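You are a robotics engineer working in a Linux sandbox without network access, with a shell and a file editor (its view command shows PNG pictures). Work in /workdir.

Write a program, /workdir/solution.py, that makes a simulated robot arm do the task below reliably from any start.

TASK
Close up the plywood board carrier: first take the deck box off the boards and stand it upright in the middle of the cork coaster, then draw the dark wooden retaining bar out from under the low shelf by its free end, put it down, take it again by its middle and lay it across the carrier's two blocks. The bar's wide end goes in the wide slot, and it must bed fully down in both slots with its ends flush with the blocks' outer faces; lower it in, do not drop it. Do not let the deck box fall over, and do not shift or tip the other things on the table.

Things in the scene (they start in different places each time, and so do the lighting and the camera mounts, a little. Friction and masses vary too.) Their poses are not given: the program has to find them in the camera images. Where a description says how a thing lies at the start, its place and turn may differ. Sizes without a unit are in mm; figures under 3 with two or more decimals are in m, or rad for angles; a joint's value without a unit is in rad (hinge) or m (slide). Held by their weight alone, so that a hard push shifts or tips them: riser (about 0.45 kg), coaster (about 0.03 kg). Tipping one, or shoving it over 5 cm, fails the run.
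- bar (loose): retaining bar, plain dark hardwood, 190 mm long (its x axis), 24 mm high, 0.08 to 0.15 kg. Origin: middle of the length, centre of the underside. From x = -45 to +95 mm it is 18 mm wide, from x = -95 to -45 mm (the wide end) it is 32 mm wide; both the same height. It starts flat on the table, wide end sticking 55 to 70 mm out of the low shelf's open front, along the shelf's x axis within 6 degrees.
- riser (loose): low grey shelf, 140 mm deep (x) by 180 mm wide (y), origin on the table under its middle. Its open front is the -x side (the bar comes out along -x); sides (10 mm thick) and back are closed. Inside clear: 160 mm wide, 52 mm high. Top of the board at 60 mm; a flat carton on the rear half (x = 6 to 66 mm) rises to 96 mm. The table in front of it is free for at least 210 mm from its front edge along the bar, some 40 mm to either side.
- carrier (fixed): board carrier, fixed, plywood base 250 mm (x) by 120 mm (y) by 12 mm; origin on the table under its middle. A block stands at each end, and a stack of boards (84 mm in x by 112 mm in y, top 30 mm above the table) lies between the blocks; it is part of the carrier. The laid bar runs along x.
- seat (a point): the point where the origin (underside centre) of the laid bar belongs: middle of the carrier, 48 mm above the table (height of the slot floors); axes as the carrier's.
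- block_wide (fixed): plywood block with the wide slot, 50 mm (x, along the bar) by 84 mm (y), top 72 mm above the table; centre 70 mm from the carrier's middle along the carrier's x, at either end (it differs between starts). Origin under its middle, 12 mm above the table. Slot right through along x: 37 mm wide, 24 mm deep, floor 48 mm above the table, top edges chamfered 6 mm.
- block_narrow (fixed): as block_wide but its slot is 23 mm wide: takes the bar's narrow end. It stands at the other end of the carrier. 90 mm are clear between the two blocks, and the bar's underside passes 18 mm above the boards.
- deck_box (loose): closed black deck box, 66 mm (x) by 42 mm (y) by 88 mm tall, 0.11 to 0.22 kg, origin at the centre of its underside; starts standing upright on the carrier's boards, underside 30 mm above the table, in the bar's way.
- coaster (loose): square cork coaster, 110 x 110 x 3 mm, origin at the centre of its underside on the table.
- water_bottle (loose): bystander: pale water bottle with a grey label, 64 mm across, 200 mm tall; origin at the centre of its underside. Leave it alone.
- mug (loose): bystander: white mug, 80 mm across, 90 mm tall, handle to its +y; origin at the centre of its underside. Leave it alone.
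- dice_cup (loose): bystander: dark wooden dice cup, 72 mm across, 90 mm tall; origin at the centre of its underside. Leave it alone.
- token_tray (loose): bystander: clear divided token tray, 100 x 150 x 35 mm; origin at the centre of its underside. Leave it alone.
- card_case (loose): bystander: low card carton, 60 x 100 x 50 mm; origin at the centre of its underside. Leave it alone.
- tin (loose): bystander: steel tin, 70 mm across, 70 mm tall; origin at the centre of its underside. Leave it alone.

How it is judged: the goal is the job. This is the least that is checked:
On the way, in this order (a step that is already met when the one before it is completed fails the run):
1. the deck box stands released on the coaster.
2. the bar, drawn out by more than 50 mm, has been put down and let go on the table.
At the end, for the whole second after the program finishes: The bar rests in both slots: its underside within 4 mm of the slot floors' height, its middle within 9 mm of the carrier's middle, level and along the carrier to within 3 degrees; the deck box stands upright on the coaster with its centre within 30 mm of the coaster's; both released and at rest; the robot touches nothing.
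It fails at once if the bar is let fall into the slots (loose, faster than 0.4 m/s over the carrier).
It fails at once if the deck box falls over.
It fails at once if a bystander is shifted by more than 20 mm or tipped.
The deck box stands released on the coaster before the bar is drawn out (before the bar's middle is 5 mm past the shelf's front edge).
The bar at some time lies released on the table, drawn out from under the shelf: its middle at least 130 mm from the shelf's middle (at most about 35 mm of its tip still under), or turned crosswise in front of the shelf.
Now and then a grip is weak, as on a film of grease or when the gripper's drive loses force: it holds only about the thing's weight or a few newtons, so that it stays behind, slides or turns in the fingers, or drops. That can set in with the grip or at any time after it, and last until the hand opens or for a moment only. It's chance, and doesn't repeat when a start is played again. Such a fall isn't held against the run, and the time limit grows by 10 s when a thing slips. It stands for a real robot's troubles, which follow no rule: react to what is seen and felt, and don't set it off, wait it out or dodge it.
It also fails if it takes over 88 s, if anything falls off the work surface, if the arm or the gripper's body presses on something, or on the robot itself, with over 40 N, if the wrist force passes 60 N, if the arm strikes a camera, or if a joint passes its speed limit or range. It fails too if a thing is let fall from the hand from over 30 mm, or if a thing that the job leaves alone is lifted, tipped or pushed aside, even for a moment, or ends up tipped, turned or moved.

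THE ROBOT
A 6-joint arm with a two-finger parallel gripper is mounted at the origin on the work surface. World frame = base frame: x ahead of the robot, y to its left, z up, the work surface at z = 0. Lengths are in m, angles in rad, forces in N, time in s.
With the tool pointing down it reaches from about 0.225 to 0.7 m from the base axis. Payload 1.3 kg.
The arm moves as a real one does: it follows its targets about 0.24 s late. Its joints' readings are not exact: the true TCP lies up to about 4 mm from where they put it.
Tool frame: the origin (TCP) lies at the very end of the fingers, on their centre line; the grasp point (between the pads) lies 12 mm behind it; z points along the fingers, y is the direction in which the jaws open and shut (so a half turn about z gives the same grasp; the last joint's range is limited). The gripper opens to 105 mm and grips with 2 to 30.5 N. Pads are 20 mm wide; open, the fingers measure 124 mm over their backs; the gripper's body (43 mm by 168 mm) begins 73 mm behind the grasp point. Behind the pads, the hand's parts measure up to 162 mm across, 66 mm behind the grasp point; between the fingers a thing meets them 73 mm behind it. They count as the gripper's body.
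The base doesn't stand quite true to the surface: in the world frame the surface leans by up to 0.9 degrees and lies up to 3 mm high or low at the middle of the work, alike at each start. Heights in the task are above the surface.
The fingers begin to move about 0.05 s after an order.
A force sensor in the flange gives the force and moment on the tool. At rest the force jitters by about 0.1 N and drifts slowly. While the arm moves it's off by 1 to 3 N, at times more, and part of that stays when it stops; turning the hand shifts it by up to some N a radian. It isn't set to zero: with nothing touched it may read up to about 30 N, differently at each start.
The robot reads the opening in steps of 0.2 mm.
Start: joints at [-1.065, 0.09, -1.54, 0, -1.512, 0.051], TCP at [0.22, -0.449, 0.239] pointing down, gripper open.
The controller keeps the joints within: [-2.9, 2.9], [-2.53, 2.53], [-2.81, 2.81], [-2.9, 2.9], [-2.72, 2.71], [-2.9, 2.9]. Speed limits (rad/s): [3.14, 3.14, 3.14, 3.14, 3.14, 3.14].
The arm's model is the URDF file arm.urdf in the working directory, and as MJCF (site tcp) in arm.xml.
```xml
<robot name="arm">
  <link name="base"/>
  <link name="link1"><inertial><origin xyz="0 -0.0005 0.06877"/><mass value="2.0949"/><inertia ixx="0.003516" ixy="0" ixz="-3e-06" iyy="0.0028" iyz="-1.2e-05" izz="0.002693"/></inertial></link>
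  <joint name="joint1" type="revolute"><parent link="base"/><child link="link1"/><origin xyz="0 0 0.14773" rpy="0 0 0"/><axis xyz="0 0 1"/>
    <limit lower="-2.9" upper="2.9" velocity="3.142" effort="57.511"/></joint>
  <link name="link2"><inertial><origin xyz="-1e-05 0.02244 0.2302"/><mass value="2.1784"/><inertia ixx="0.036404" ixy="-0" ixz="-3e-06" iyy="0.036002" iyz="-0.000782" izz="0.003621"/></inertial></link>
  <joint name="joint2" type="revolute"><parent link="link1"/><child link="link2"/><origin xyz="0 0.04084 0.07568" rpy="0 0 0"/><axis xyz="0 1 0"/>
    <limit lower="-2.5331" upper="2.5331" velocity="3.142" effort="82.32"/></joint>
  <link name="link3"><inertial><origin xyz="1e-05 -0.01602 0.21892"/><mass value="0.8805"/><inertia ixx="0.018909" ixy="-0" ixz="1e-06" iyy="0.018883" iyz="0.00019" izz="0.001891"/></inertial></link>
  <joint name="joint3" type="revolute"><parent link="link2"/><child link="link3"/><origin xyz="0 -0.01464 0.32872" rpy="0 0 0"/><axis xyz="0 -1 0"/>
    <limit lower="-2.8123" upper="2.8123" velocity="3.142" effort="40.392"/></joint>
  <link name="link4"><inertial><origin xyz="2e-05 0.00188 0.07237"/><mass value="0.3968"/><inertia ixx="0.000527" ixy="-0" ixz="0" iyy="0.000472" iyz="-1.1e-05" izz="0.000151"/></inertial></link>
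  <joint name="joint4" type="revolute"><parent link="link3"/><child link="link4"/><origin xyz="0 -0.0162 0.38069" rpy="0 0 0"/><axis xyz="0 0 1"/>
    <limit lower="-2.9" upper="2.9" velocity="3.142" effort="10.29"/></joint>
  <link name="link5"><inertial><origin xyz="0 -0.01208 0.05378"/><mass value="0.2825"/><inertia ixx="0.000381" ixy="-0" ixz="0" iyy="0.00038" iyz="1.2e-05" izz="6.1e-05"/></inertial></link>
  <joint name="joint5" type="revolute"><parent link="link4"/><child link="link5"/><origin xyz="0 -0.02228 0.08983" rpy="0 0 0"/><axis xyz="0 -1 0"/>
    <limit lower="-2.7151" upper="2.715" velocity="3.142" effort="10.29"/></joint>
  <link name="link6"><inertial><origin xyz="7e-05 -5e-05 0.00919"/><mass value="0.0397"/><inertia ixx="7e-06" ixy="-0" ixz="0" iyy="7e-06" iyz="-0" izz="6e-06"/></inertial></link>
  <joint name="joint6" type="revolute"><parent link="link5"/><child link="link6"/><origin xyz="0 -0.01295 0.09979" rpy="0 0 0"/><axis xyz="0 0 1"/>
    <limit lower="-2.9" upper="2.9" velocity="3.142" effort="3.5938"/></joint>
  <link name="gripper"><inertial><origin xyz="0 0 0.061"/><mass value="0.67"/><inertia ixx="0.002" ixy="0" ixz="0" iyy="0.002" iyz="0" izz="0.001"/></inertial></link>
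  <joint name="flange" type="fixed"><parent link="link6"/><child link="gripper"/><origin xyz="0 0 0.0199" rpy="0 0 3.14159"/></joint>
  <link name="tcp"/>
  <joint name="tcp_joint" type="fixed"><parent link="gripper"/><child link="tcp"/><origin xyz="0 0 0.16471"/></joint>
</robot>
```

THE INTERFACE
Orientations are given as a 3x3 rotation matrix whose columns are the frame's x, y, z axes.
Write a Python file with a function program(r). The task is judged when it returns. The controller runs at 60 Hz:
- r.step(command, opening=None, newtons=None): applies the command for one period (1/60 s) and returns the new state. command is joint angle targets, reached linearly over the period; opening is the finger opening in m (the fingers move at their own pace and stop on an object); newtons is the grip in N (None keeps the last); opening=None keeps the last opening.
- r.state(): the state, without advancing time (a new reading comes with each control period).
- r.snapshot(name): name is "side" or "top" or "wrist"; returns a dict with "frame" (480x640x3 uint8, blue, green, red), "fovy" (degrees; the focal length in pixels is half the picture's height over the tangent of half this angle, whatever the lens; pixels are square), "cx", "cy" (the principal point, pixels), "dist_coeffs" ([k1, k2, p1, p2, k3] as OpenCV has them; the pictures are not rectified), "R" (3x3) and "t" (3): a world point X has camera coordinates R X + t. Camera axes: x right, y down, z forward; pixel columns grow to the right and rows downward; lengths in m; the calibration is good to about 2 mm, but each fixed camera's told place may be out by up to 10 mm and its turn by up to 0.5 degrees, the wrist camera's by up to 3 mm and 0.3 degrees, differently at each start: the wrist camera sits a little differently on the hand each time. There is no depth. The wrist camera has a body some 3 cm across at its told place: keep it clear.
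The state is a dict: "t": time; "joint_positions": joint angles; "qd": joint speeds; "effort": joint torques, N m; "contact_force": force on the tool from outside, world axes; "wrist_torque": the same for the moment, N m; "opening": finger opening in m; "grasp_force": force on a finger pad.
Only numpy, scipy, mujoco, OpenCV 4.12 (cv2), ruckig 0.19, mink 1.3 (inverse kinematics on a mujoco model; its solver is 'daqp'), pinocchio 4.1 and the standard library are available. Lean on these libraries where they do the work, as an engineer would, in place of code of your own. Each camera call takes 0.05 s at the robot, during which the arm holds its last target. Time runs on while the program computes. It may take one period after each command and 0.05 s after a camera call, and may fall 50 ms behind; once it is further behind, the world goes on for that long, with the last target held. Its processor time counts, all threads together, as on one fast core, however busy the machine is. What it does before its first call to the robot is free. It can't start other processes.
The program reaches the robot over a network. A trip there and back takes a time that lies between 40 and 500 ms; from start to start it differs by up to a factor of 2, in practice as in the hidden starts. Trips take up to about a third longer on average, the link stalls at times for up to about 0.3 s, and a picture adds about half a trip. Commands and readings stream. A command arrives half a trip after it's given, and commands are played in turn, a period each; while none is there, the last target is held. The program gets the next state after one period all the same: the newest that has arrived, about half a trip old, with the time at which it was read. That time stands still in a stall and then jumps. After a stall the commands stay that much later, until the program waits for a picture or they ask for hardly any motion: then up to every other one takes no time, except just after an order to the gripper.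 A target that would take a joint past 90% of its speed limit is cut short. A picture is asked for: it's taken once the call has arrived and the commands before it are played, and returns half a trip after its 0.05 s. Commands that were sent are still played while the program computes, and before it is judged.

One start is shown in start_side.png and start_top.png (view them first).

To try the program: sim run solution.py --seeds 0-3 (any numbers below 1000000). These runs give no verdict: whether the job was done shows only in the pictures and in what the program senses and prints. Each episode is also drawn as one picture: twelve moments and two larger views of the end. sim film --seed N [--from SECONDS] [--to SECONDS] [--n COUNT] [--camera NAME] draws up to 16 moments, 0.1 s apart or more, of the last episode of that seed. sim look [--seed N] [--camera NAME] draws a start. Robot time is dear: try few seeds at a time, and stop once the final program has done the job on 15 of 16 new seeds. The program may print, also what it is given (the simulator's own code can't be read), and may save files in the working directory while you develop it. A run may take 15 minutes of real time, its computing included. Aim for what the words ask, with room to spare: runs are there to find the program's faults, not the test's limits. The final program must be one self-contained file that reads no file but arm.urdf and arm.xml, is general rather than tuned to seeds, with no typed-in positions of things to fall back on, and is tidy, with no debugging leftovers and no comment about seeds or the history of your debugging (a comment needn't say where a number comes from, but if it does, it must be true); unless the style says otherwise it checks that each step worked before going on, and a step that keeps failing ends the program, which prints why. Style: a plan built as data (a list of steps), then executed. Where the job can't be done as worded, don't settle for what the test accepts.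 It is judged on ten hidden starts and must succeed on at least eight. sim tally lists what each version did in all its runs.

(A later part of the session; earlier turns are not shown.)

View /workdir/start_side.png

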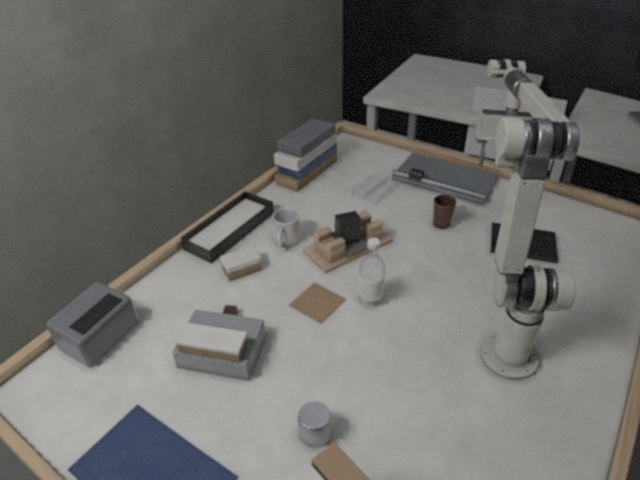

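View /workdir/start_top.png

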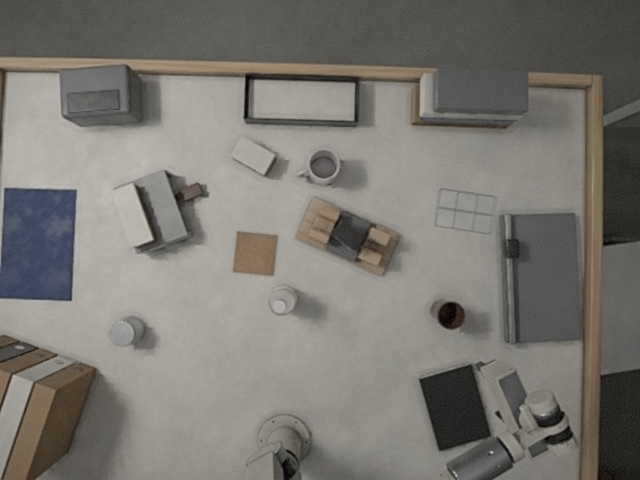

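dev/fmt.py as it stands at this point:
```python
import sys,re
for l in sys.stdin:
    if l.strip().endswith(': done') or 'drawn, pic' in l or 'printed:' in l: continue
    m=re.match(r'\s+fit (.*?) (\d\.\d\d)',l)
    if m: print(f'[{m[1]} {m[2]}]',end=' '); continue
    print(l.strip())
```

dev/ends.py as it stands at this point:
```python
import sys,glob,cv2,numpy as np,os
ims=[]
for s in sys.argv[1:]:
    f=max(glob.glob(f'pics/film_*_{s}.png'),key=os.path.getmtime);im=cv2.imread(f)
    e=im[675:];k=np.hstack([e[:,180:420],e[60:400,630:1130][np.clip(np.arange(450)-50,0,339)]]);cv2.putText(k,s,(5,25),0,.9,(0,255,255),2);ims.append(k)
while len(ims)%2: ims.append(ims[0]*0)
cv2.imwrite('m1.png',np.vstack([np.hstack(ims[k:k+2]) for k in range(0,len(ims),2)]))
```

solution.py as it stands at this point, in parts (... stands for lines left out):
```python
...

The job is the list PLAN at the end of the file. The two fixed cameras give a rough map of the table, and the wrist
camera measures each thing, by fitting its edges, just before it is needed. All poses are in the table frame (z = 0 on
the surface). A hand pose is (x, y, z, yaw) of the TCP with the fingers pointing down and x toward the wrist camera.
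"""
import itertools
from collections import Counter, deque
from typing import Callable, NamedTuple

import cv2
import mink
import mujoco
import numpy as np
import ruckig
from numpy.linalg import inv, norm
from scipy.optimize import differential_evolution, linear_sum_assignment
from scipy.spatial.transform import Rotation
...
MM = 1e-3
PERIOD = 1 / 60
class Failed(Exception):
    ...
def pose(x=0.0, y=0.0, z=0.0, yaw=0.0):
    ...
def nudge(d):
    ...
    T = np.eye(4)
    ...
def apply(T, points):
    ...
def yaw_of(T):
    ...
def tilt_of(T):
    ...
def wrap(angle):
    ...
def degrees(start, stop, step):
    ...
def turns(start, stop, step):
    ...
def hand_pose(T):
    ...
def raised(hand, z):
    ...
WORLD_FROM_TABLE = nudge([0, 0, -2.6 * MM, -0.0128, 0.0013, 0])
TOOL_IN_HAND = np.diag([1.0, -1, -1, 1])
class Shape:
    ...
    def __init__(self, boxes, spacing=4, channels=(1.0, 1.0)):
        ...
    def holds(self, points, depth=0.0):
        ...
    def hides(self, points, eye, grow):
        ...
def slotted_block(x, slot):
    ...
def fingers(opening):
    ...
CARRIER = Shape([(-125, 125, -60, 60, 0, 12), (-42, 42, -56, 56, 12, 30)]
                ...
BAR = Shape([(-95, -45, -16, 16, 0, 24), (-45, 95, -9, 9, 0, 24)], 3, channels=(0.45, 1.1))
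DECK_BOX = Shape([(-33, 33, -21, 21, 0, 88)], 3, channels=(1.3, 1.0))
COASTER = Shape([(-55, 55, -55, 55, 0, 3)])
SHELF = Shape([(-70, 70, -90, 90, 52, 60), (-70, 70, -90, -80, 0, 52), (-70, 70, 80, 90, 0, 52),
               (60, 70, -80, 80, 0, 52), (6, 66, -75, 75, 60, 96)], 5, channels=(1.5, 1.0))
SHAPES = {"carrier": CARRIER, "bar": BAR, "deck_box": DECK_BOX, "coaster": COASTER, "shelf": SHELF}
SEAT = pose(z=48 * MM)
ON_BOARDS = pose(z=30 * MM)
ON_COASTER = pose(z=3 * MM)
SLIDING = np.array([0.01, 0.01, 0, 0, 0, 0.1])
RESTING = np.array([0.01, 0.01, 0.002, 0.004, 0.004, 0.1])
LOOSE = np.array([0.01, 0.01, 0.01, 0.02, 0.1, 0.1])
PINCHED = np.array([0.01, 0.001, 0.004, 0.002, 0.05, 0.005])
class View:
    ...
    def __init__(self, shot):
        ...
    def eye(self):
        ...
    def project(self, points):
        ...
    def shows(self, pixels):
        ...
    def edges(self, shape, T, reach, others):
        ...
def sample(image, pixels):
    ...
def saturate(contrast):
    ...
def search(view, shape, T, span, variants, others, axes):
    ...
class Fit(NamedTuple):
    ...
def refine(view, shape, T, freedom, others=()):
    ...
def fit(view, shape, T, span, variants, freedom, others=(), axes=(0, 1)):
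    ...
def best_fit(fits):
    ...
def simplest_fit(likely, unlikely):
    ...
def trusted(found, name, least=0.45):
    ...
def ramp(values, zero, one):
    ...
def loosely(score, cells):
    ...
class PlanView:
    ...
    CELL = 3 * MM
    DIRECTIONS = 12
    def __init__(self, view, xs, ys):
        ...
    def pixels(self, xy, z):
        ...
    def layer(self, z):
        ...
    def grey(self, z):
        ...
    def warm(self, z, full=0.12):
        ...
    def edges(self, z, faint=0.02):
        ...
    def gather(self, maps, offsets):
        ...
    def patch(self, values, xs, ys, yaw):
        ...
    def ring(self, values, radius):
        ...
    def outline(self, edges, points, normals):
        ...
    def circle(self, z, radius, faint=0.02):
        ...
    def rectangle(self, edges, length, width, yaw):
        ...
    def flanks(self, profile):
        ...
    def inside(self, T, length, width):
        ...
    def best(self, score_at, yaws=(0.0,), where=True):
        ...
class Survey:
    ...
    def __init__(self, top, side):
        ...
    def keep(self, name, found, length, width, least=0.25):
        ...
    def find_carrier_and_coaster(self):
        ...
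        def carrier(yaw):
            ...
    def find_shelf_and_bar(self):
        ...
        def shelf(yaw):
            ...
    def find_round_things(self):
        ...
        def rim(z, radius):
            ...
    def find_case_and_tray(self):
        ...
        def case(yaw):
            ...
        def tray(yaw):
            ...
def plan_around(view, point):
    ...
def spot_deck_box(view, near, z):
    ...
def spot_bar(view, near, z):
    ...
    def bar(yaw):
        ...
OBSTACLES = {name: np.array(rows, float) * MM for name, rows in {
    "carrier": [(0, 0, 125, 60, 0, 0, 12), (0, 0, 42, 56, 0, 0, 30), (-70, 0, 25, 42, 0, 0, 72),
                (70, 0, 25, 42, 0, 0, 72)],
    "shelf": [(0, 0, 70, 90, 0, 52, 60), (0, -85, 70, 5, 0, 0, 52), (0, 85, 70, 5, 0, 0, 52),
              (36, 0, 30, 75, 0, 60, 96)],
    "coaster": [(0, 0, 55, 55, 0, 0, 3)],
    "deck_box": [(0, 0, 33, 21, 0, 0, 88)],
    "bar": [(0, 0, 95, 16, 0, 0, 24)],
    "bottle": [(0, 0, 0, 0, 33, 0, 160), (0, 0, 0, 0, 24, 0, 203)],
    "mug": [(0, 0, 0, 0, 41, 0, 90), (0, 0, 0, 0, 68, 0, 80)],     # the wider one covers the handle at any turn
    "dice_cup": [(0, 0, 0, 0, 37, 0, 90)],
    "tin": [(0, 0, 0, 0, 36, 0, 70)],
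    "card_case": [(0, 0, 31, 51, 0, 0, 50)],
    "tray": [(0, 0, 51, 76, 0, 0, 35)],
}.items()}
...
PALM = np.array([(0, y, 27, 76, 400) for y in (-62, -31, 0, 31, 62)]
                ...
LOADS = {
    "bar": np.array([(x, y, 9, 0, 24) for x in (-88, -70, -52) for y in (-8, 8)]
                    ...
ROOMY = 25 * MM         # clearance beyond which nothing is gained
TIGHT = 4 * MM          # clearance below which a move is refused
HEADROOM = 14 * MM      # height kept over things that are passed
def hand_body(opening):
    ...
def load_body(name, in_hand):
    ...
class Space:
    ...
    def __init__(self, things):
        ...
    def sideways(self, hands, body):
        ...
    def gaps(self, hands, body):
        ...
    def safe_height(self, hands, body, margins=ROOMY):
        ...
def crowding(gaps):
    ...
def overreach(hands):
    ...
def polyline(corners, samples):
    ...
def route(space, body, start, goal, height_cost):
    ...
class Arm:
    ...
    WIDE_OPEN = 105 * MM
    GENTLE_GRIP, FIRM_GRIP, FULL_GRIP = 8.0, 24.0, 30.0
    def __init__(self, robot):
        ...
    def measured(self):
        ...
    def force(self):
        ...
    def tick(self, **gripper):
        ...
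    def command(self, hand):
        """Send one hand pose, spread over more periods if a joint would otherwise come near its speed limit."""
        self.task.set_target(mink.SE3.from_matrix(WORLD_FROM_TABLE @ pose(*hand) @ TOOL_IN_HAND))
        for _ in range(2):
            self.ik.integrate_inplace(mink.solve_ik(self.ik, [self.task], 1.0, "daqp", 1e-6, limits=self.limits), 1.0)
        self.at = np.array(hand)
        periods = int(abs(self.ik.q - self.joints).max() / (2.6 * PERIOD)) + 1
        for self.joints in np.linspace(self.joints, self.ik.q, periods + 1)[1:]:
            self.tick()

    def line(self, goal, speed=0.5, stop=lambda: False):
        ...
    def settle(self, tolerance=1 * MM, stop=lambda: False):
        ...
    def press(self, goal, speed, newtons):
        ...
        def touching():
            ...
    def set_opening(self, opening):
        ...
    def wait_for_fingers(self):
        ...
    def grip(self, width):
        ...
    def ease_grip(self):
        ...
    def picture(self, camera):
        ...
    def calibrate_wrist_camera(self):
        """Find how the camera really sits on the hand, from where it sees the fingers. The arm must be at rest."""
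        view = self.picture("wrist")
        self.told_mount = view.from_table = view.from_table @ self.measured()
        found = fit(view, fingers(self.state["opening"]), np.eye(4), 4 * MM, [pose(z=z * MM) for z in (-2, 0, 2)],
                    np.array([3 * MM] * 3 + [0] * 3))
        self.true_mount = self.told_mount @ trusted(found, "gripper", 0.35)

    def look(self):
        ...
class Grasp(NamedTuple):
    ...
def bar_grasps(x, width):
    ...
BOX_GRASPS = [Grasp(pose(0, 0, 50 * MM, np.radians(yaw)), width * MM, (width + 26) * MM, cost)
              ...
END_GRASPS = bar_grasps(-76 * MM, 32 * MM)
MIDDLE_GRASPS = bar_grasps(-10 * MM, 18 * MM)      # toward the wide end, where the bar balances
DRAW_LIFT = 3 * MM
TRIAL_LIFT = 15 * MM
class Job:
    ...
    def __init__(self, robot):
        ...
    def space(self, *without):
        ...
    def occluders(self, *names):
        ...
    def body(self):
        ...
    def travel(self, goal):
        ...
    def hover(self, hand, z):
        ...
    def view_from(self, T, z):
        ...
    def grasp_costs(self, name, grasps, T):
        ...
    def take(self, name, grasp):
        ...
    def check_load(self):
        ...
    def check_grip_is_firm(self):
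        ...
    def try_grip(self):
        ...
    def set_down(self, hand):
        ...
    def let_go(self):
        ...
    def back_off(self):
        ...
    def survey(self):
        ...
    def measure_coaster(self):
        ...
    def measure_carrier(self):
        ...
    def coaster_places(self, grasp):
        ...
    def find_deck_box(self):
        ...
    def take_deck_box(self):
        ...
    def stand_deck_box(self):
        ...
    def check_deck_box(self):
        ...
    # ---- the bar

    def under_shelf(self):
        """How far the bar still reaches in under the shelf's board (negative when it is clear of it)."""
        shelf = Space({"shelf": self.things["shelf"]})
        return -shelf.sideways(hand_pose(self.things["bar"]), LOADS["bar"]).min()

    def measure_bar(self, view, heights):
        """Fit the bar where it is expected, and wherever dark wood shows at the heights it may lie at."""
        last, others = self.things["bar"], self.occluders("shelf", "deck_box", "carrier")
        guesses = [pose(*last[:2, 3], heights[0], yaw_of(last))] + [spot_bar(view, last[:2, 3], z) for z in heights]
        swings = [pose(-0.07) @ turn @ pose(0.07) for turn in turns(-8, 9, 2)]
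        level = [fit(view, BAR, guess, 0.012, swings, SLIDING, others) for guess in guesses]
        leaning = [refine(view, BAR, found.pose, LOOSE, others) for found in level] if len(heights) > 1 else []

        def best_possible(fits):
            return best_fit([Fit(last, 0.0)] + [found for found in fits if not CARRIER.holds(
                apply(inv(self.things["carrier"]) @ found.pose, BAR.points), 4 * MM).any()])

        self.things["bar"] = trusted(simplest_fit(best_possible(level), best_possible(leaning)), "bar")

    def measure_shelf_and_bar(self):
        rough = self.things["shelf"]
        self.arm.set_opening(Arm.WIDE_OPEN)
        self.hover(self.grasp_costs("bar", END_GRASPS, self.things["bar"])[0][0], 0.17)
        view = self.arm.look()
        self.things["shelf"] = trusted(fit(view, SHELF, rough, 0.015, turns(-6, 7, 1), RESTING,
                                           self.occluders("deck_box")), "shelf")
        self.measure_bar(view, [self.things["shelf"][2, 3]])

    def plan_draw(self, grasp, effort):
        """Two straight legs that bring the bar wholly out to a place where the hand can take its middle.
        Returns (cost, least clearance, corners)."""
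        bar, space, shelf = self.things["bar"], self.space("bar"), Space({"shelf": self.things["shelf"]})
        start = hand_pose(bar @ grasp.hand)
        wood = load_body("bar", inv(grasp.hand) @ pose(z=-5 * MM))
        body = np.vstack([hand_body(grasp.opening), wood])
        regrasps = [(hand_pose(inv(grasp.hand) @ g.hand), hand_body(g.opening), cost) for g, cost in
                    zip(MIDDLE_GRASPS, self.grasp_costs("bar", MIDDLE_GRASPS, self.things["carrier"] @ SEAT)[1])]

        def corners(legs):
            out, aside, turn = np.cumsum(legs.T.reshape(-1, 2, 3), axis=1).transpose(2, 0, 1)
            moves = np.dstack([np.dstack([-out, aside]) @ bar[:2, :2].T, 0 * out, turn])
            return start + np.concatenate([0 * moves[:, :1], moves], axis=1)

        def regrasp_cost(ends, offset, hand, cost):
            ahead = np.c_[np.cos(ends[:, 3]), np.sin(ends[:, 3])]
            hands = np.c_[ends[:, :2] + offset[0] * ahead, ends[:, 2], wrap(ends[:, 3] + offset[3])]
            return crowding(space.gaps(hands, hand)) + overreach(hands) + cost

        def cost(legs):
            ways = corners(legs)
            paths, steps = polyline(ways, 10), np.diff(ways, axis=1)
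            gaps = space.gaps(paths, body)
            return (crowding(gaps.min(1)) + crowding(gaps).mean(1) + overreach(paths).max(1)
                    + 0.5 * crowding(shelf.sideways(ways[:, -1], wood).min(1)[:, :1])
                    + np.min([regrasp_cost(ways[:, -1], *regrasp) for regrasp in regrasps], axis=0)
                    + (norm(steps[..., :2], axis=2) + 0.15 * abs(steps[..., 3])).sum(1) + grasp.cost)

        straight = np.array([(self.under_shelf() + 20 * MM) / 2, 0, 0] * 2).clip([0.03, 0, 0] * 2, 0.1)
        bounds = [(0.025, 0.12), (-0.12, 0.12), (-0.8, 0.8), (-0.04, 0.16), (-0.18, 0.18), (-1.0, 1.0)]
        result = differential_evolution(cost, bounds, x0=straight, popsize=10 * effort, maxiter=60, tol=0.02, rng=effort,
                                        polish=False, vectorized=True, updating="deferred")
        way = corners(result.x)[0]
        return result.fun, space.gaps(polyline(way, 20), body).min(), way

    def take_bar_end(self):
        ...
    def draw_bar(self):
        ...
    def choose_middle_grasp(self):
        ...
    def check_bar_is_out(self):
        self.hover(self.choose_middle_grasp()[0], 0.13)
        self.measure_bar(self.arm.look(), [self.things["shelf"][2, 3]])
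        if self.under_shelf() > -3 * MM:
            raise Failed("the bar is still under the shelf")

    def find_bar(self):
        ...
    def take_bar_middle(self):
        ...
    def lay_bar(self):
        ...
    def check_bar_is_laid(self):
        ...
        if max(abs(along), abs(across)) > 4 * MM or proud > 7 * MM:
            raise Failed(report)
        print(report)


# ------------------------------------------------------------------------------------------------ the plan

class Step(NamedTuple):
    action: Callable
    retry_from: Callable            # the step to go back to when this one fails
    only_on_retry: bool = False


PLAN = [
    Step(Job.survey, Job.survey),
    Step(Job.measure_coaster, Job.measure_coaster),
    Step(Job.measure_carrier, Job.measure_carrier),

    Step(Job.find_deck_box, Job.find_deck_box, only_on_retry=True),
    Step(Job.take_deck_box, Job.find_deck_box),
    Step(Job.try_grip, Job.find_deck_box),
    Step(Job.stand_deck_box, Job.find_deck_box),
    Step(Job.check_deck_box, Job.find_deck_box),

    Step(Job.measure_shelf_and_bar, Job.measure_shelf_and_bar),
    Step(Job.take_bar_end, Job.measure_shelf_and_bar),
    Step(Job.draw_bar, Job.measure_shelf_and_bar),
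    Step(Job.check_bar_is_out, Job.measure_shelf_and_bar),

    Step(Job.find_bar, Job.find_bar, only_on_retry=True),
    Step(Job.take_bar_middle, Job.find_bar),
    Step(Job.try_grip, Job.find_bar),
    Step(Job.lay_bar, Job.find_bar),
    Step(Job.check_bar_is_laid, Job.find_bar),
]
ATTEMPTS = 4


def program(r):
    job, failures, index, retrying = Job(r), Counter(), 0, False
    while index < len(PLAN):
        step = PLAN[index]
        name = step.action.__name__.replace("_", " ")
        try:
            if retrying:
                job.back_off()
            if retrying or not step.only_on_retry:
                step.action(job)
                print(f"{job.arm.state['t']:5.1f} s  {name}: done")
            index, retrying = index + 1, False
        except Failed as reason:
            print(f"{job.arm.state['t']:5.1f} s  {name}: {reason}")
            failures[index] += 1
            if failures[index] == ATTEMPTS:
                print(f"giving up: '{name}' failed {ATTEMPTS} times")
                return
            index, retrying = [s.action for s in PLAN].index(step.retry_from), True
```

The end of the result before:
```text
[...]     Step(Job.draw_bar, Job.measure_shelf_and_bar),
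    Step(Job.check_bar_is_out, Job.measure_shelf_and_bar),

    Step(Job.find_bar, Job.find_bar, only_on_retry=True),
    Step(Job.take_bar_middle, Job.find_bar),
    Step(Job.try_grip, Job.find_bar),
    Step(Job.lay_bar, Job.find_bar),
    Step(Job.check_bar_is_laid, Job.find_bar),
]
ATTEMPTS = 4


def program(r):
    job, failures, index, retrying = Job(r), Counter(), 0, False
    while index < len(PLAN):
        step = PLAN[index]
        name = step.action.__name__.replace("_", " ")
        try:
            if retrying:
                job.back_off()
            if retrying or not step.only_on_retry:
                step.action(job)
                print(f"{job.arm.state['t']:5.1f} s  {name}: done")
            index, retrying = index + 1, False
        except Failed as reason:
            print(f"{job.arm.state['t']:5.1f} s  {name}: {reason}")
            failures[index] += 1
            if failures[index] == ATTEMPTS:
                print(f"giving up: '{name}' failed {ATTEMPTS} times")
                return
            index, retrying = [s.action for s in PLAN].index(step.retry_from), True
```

```bash
cd /workdir; python - <<'E'
s=open('solution.py').read()
def rep(a,b):
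    global s
    assert s.count(a)==1,(a,s.count(a)); s=s.replace(a,b)
rep('''        rough = self.things["shelf"]
        self.arm.set_opening(Arm.WIDE_OPEN)
        self.hover(self.grasp_costs("bar", END_GRASPS, self.things["bar"])[0][0], 0.17)
''','''        """Look from over the bar's end or, if the bar is partly out already, from as far along it."""
        rough, drawn = self.things["shelf"], np.clip(0.12 - self.under_shelf(), 0, 0.11)
        self.arm.set_opening(Arm.WIDE_OPEN)
        self.hover(hand_pose(self.things["bar"] @ pose(drawn) @ END_GRASPS[0].hand), 0.17)
''')
rep('''                                           self.occluders("deck_box")), "shelf")''','''                                           self.occluders("deck_box")), "shelf", 0.35)''')
rep('''    def measure_bar(self''','''    def bar_is_out(self):
        return self.under_shelf() < -5 * MM

    def measure_bar(self''')
rep("if self.under_shelf() > -3 * MM:","if not self.bar_is_out():")
rep('''x0=straight, popsize=10 * effort, maxiter=60, tol=0.02, rng=effort,
                                        polish=False,''','''x0=straight, popsize=10 * effort, maxiter=60, tol=0.02,
                                        rng=effort, polish=False,''')
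rep('''        for self.joints in np.linspace(self.joints, self.ik.q, periods + 1)[1:]:
            self.tick()''','''        for joints in np.linspace(self.joints, self.ik.q, periods + 1)[1:]:
            self.joints = joints
            self.tick()''')
rep('"gripper", 0.35)','"gripper", 0.3)')
a=s.index("class Step(")
s=s[:a]+'''class Step(NamedTuple):
    action: Callable
    retry_from: Callable                    # the step to go back to when this one fails
    only_on_retry: bool = False
    unless: Callable = lambda job: False    # when the step has nothing left to do


PLAN = [
    Step(Job.survey, retry_from=Job.survey),
    Step(Job.measure_coaster, retry_from=Job.measure_coaster),
    Step(Job.measure_carrier, retry_from=Job.measure_carrier),

    Step(Job.find_deck_box, retry_from=Job.find_deck_box, only_on_retry=True),
    Step(Job.take_deck_box, retry_from=Job.find_deck_box),
    Step(Job.try_grip, retry_from=Job.find_deck_box),
    Step(Job.stand_deck_box, retry_from=Job.find_deck_box),
    Step(Job.check_deck_box, retry_from=Job.find_deck_box),

    Step(Job.measure_shelf_and_bar, retry_from=Job.measure_shelf_and_bar),
    Step(Job.take_bar_end, retry_from=Job.measure_shelf_and_bar, unless=Job.bar_is_out),
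    Step(Job.draw_bar, retry_from=Job.measure_shelf_and_bar, unless=Job.bar_is_out),
    Step(Job.check_bar_is_out, retry_from=Job.measure_shelf_and_bar),

    Step(Job.find_bar, retry_from=Job.find_bar, only_on_retry=True),
    Step(Job.take_bar_middle, retry_from=Job.find_bar),
    Step(Job.try_grip, retry_from=Job.find_bar),
    Step(Job.lay_bar, retry_from=Job.find_bar),
    Step(Job.check_bar_is_laid, retry_from=Job.find_bar),
]
ATTEMPTS = 4


def program(r):
    job, failures, index, retrying = Job(r), Counter(), 0, False
    while index < len(PLAN):
        step = PLAN[index]
        name = step.action.__name__.replace("_", " ")
        try:
            if retrying:
                job.back_off()
            if (retrying or not step.only_on_retry) and not step.unless(job):
                step.action(job)
                print(f"{job.arm.state['t']:5.1f} s  {name}: done")
            index, retrying = index + 1, False
        except Failed as reason:
            print(f"{job.arm.state['t']:5.1f} s  {name}: {reason}")
            failures[index] += 1
            if failures[index] == ATTEMPTS:
                print(f"giving up: '{name}' failed {ATTEMPTS} times, last because {reason}")
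                with suppress(Failed):
                    job.back_off()
                return
            index, retrying = [s.action for s in PLAN].index(step.retry_from), True
'''
rep("from typing import","from contextlib import suppress\nfrom typing import")
open('solution.py','w').write(s)
E
cat > dev/ends.py <<'E'
import sys,glob,cv2,numpy as np,os,subprocess
ims=[]
for s in sys.argv[1:]:
    f=max(glob.glob(f'pics/film_*_{s}.png'),key=os.path.getmtime);e=cv2.imread(f)[675:]
    p=subprocess.run(f'sim look --seed {s} --camera top',shell=True,capture_output=True,text=True).stdout.split()[-1]
    a=cv2.resize(cv2.imread(p),(600,450),interpolation=cv2.INTER_AREA);b=e[:,600:]
    g=lambda x:cv2.GaussianBlur(cv2.cvtColor(x,cv2.COLOR_BGR2GRAY).astype('f4'),(0,0),.8)
    A,B=g(a),g(b);B*=np.median(A/B);d=cv2.cvtColor(np.clip(128+3*(B-A),0,255).astype('uint8'),cv2.COLOR_GRAY2BGR)
    c=lambda x:x[80:380,50:490]
    k=np.hstack([cv2.resize(e[:,180:420],(160,300),interpolation=cv2.INTER_AREA),c(b),c(d)]);cv2.putText(k,s,(165,25),0,.9,(0,255,255),2);ims.append(k)
while len(ims)%2: ims.append(ims[0]*0)
cv2.imwrite('m1.png',np.vstack([np.hstack(ims[k:k+2]) for k in range(0,len(ims),2)]))
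E
sim run solution.py --seeds 100-107 | tee data/v1.txt | python dev/fmt.py; python dev/ends.py $(seq 100 107)
```

View /workdir/m1.png

```text
seed 100: ran (41.91 s, 2.92 s of it while the program computed)
peaks (forces smoothed over 0.04 s; joint_speed as a share of its limit): {'wrist_N': 7.1, 'joint_speed': 0.58}
the bar lies -0.3 mm along, -1.4 across, -2.3 over its seat
seed 101: ran (53.14 s, 3.84 s of it while the program computed)
peaks (forces smoothed over 0.04 s; joint_speed as a share of its limit): {'wrist_N': 9.87, 'joint_speed': 0.69}
11.8 s  try grip: the grip went slack
the bar lies +0.3 mm along, +0.9 across, -2.9 over its seat
seed 102: ran (43.7 s, 2.92 s of it while the program computed)
peaks (forces smoothed over 0.04 s; joint_speed as a share of its limit): {'wrist_N': 7.6, 'joint_speed': 0.71}
the bar lies +0.4 mm along, +1.8 across, -3.1 over its seat
seed 103: ran (70.78 s, 4.92 s of it while the program computed)
peaks (forces smoothed over 0.04 s; joint_speed as a share of its limit): {'wrist_N': 10.83, 'joint_speed': 0.51}
11.9 s  try grip: the grip went slack
20.1 s  try grip: the deck_box has moved 24 mm in the fingers
43.1 s  draw bar: the grip went slack
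the bar lies -0.4 mm along, -1.1 across, -2.1 over its seat
seed 104: ran (52.74 s, 3.12 s of it while the program computed)
peaks (forces smoothed over 0.04 s; joint_speed as a share of its limit): {'wrist_N': 8.75, 'joint_speed': 0.56}
27.1 s  draw bar: the grip went slack
the bar lies -0.2 mm along, -1.1 across, -3.0 over its seat
seed 105: ran (43.73 s, 2.96 s of it while the program computed)
peaks (forces smoothed over 0.04 s; joint_speed as a share of its limit): {'wrist_N': 5.05, 'joint_speed': 0.5}
the bar lies -0.9 mm along, -1.3 across, -0.4 over its seat
seed 106: ran (45.68 s, 5.17 s of it while the program computed)
peaks (forces smoothed over 0.04 s; joint_speed as a share of its limit): {'wrist_N': 7.08, 'joint_speed': 0.55}
the bar lies -0.5 mm along, -1.4 across, -1.7 over its seat
seed 107: ran (53.0 s, 3.02 s of it while the program computed)
peaks (forces smoothed over 0.04 s; joint_speed as a share of its limit): {'wrist_N': 9.64, 'joint_speed': 0.72}
34.9 s  try grip: the grip went slack
the bar lies -0.1 mm along, +0.9 across, -1.4 over its seat
8 run
```

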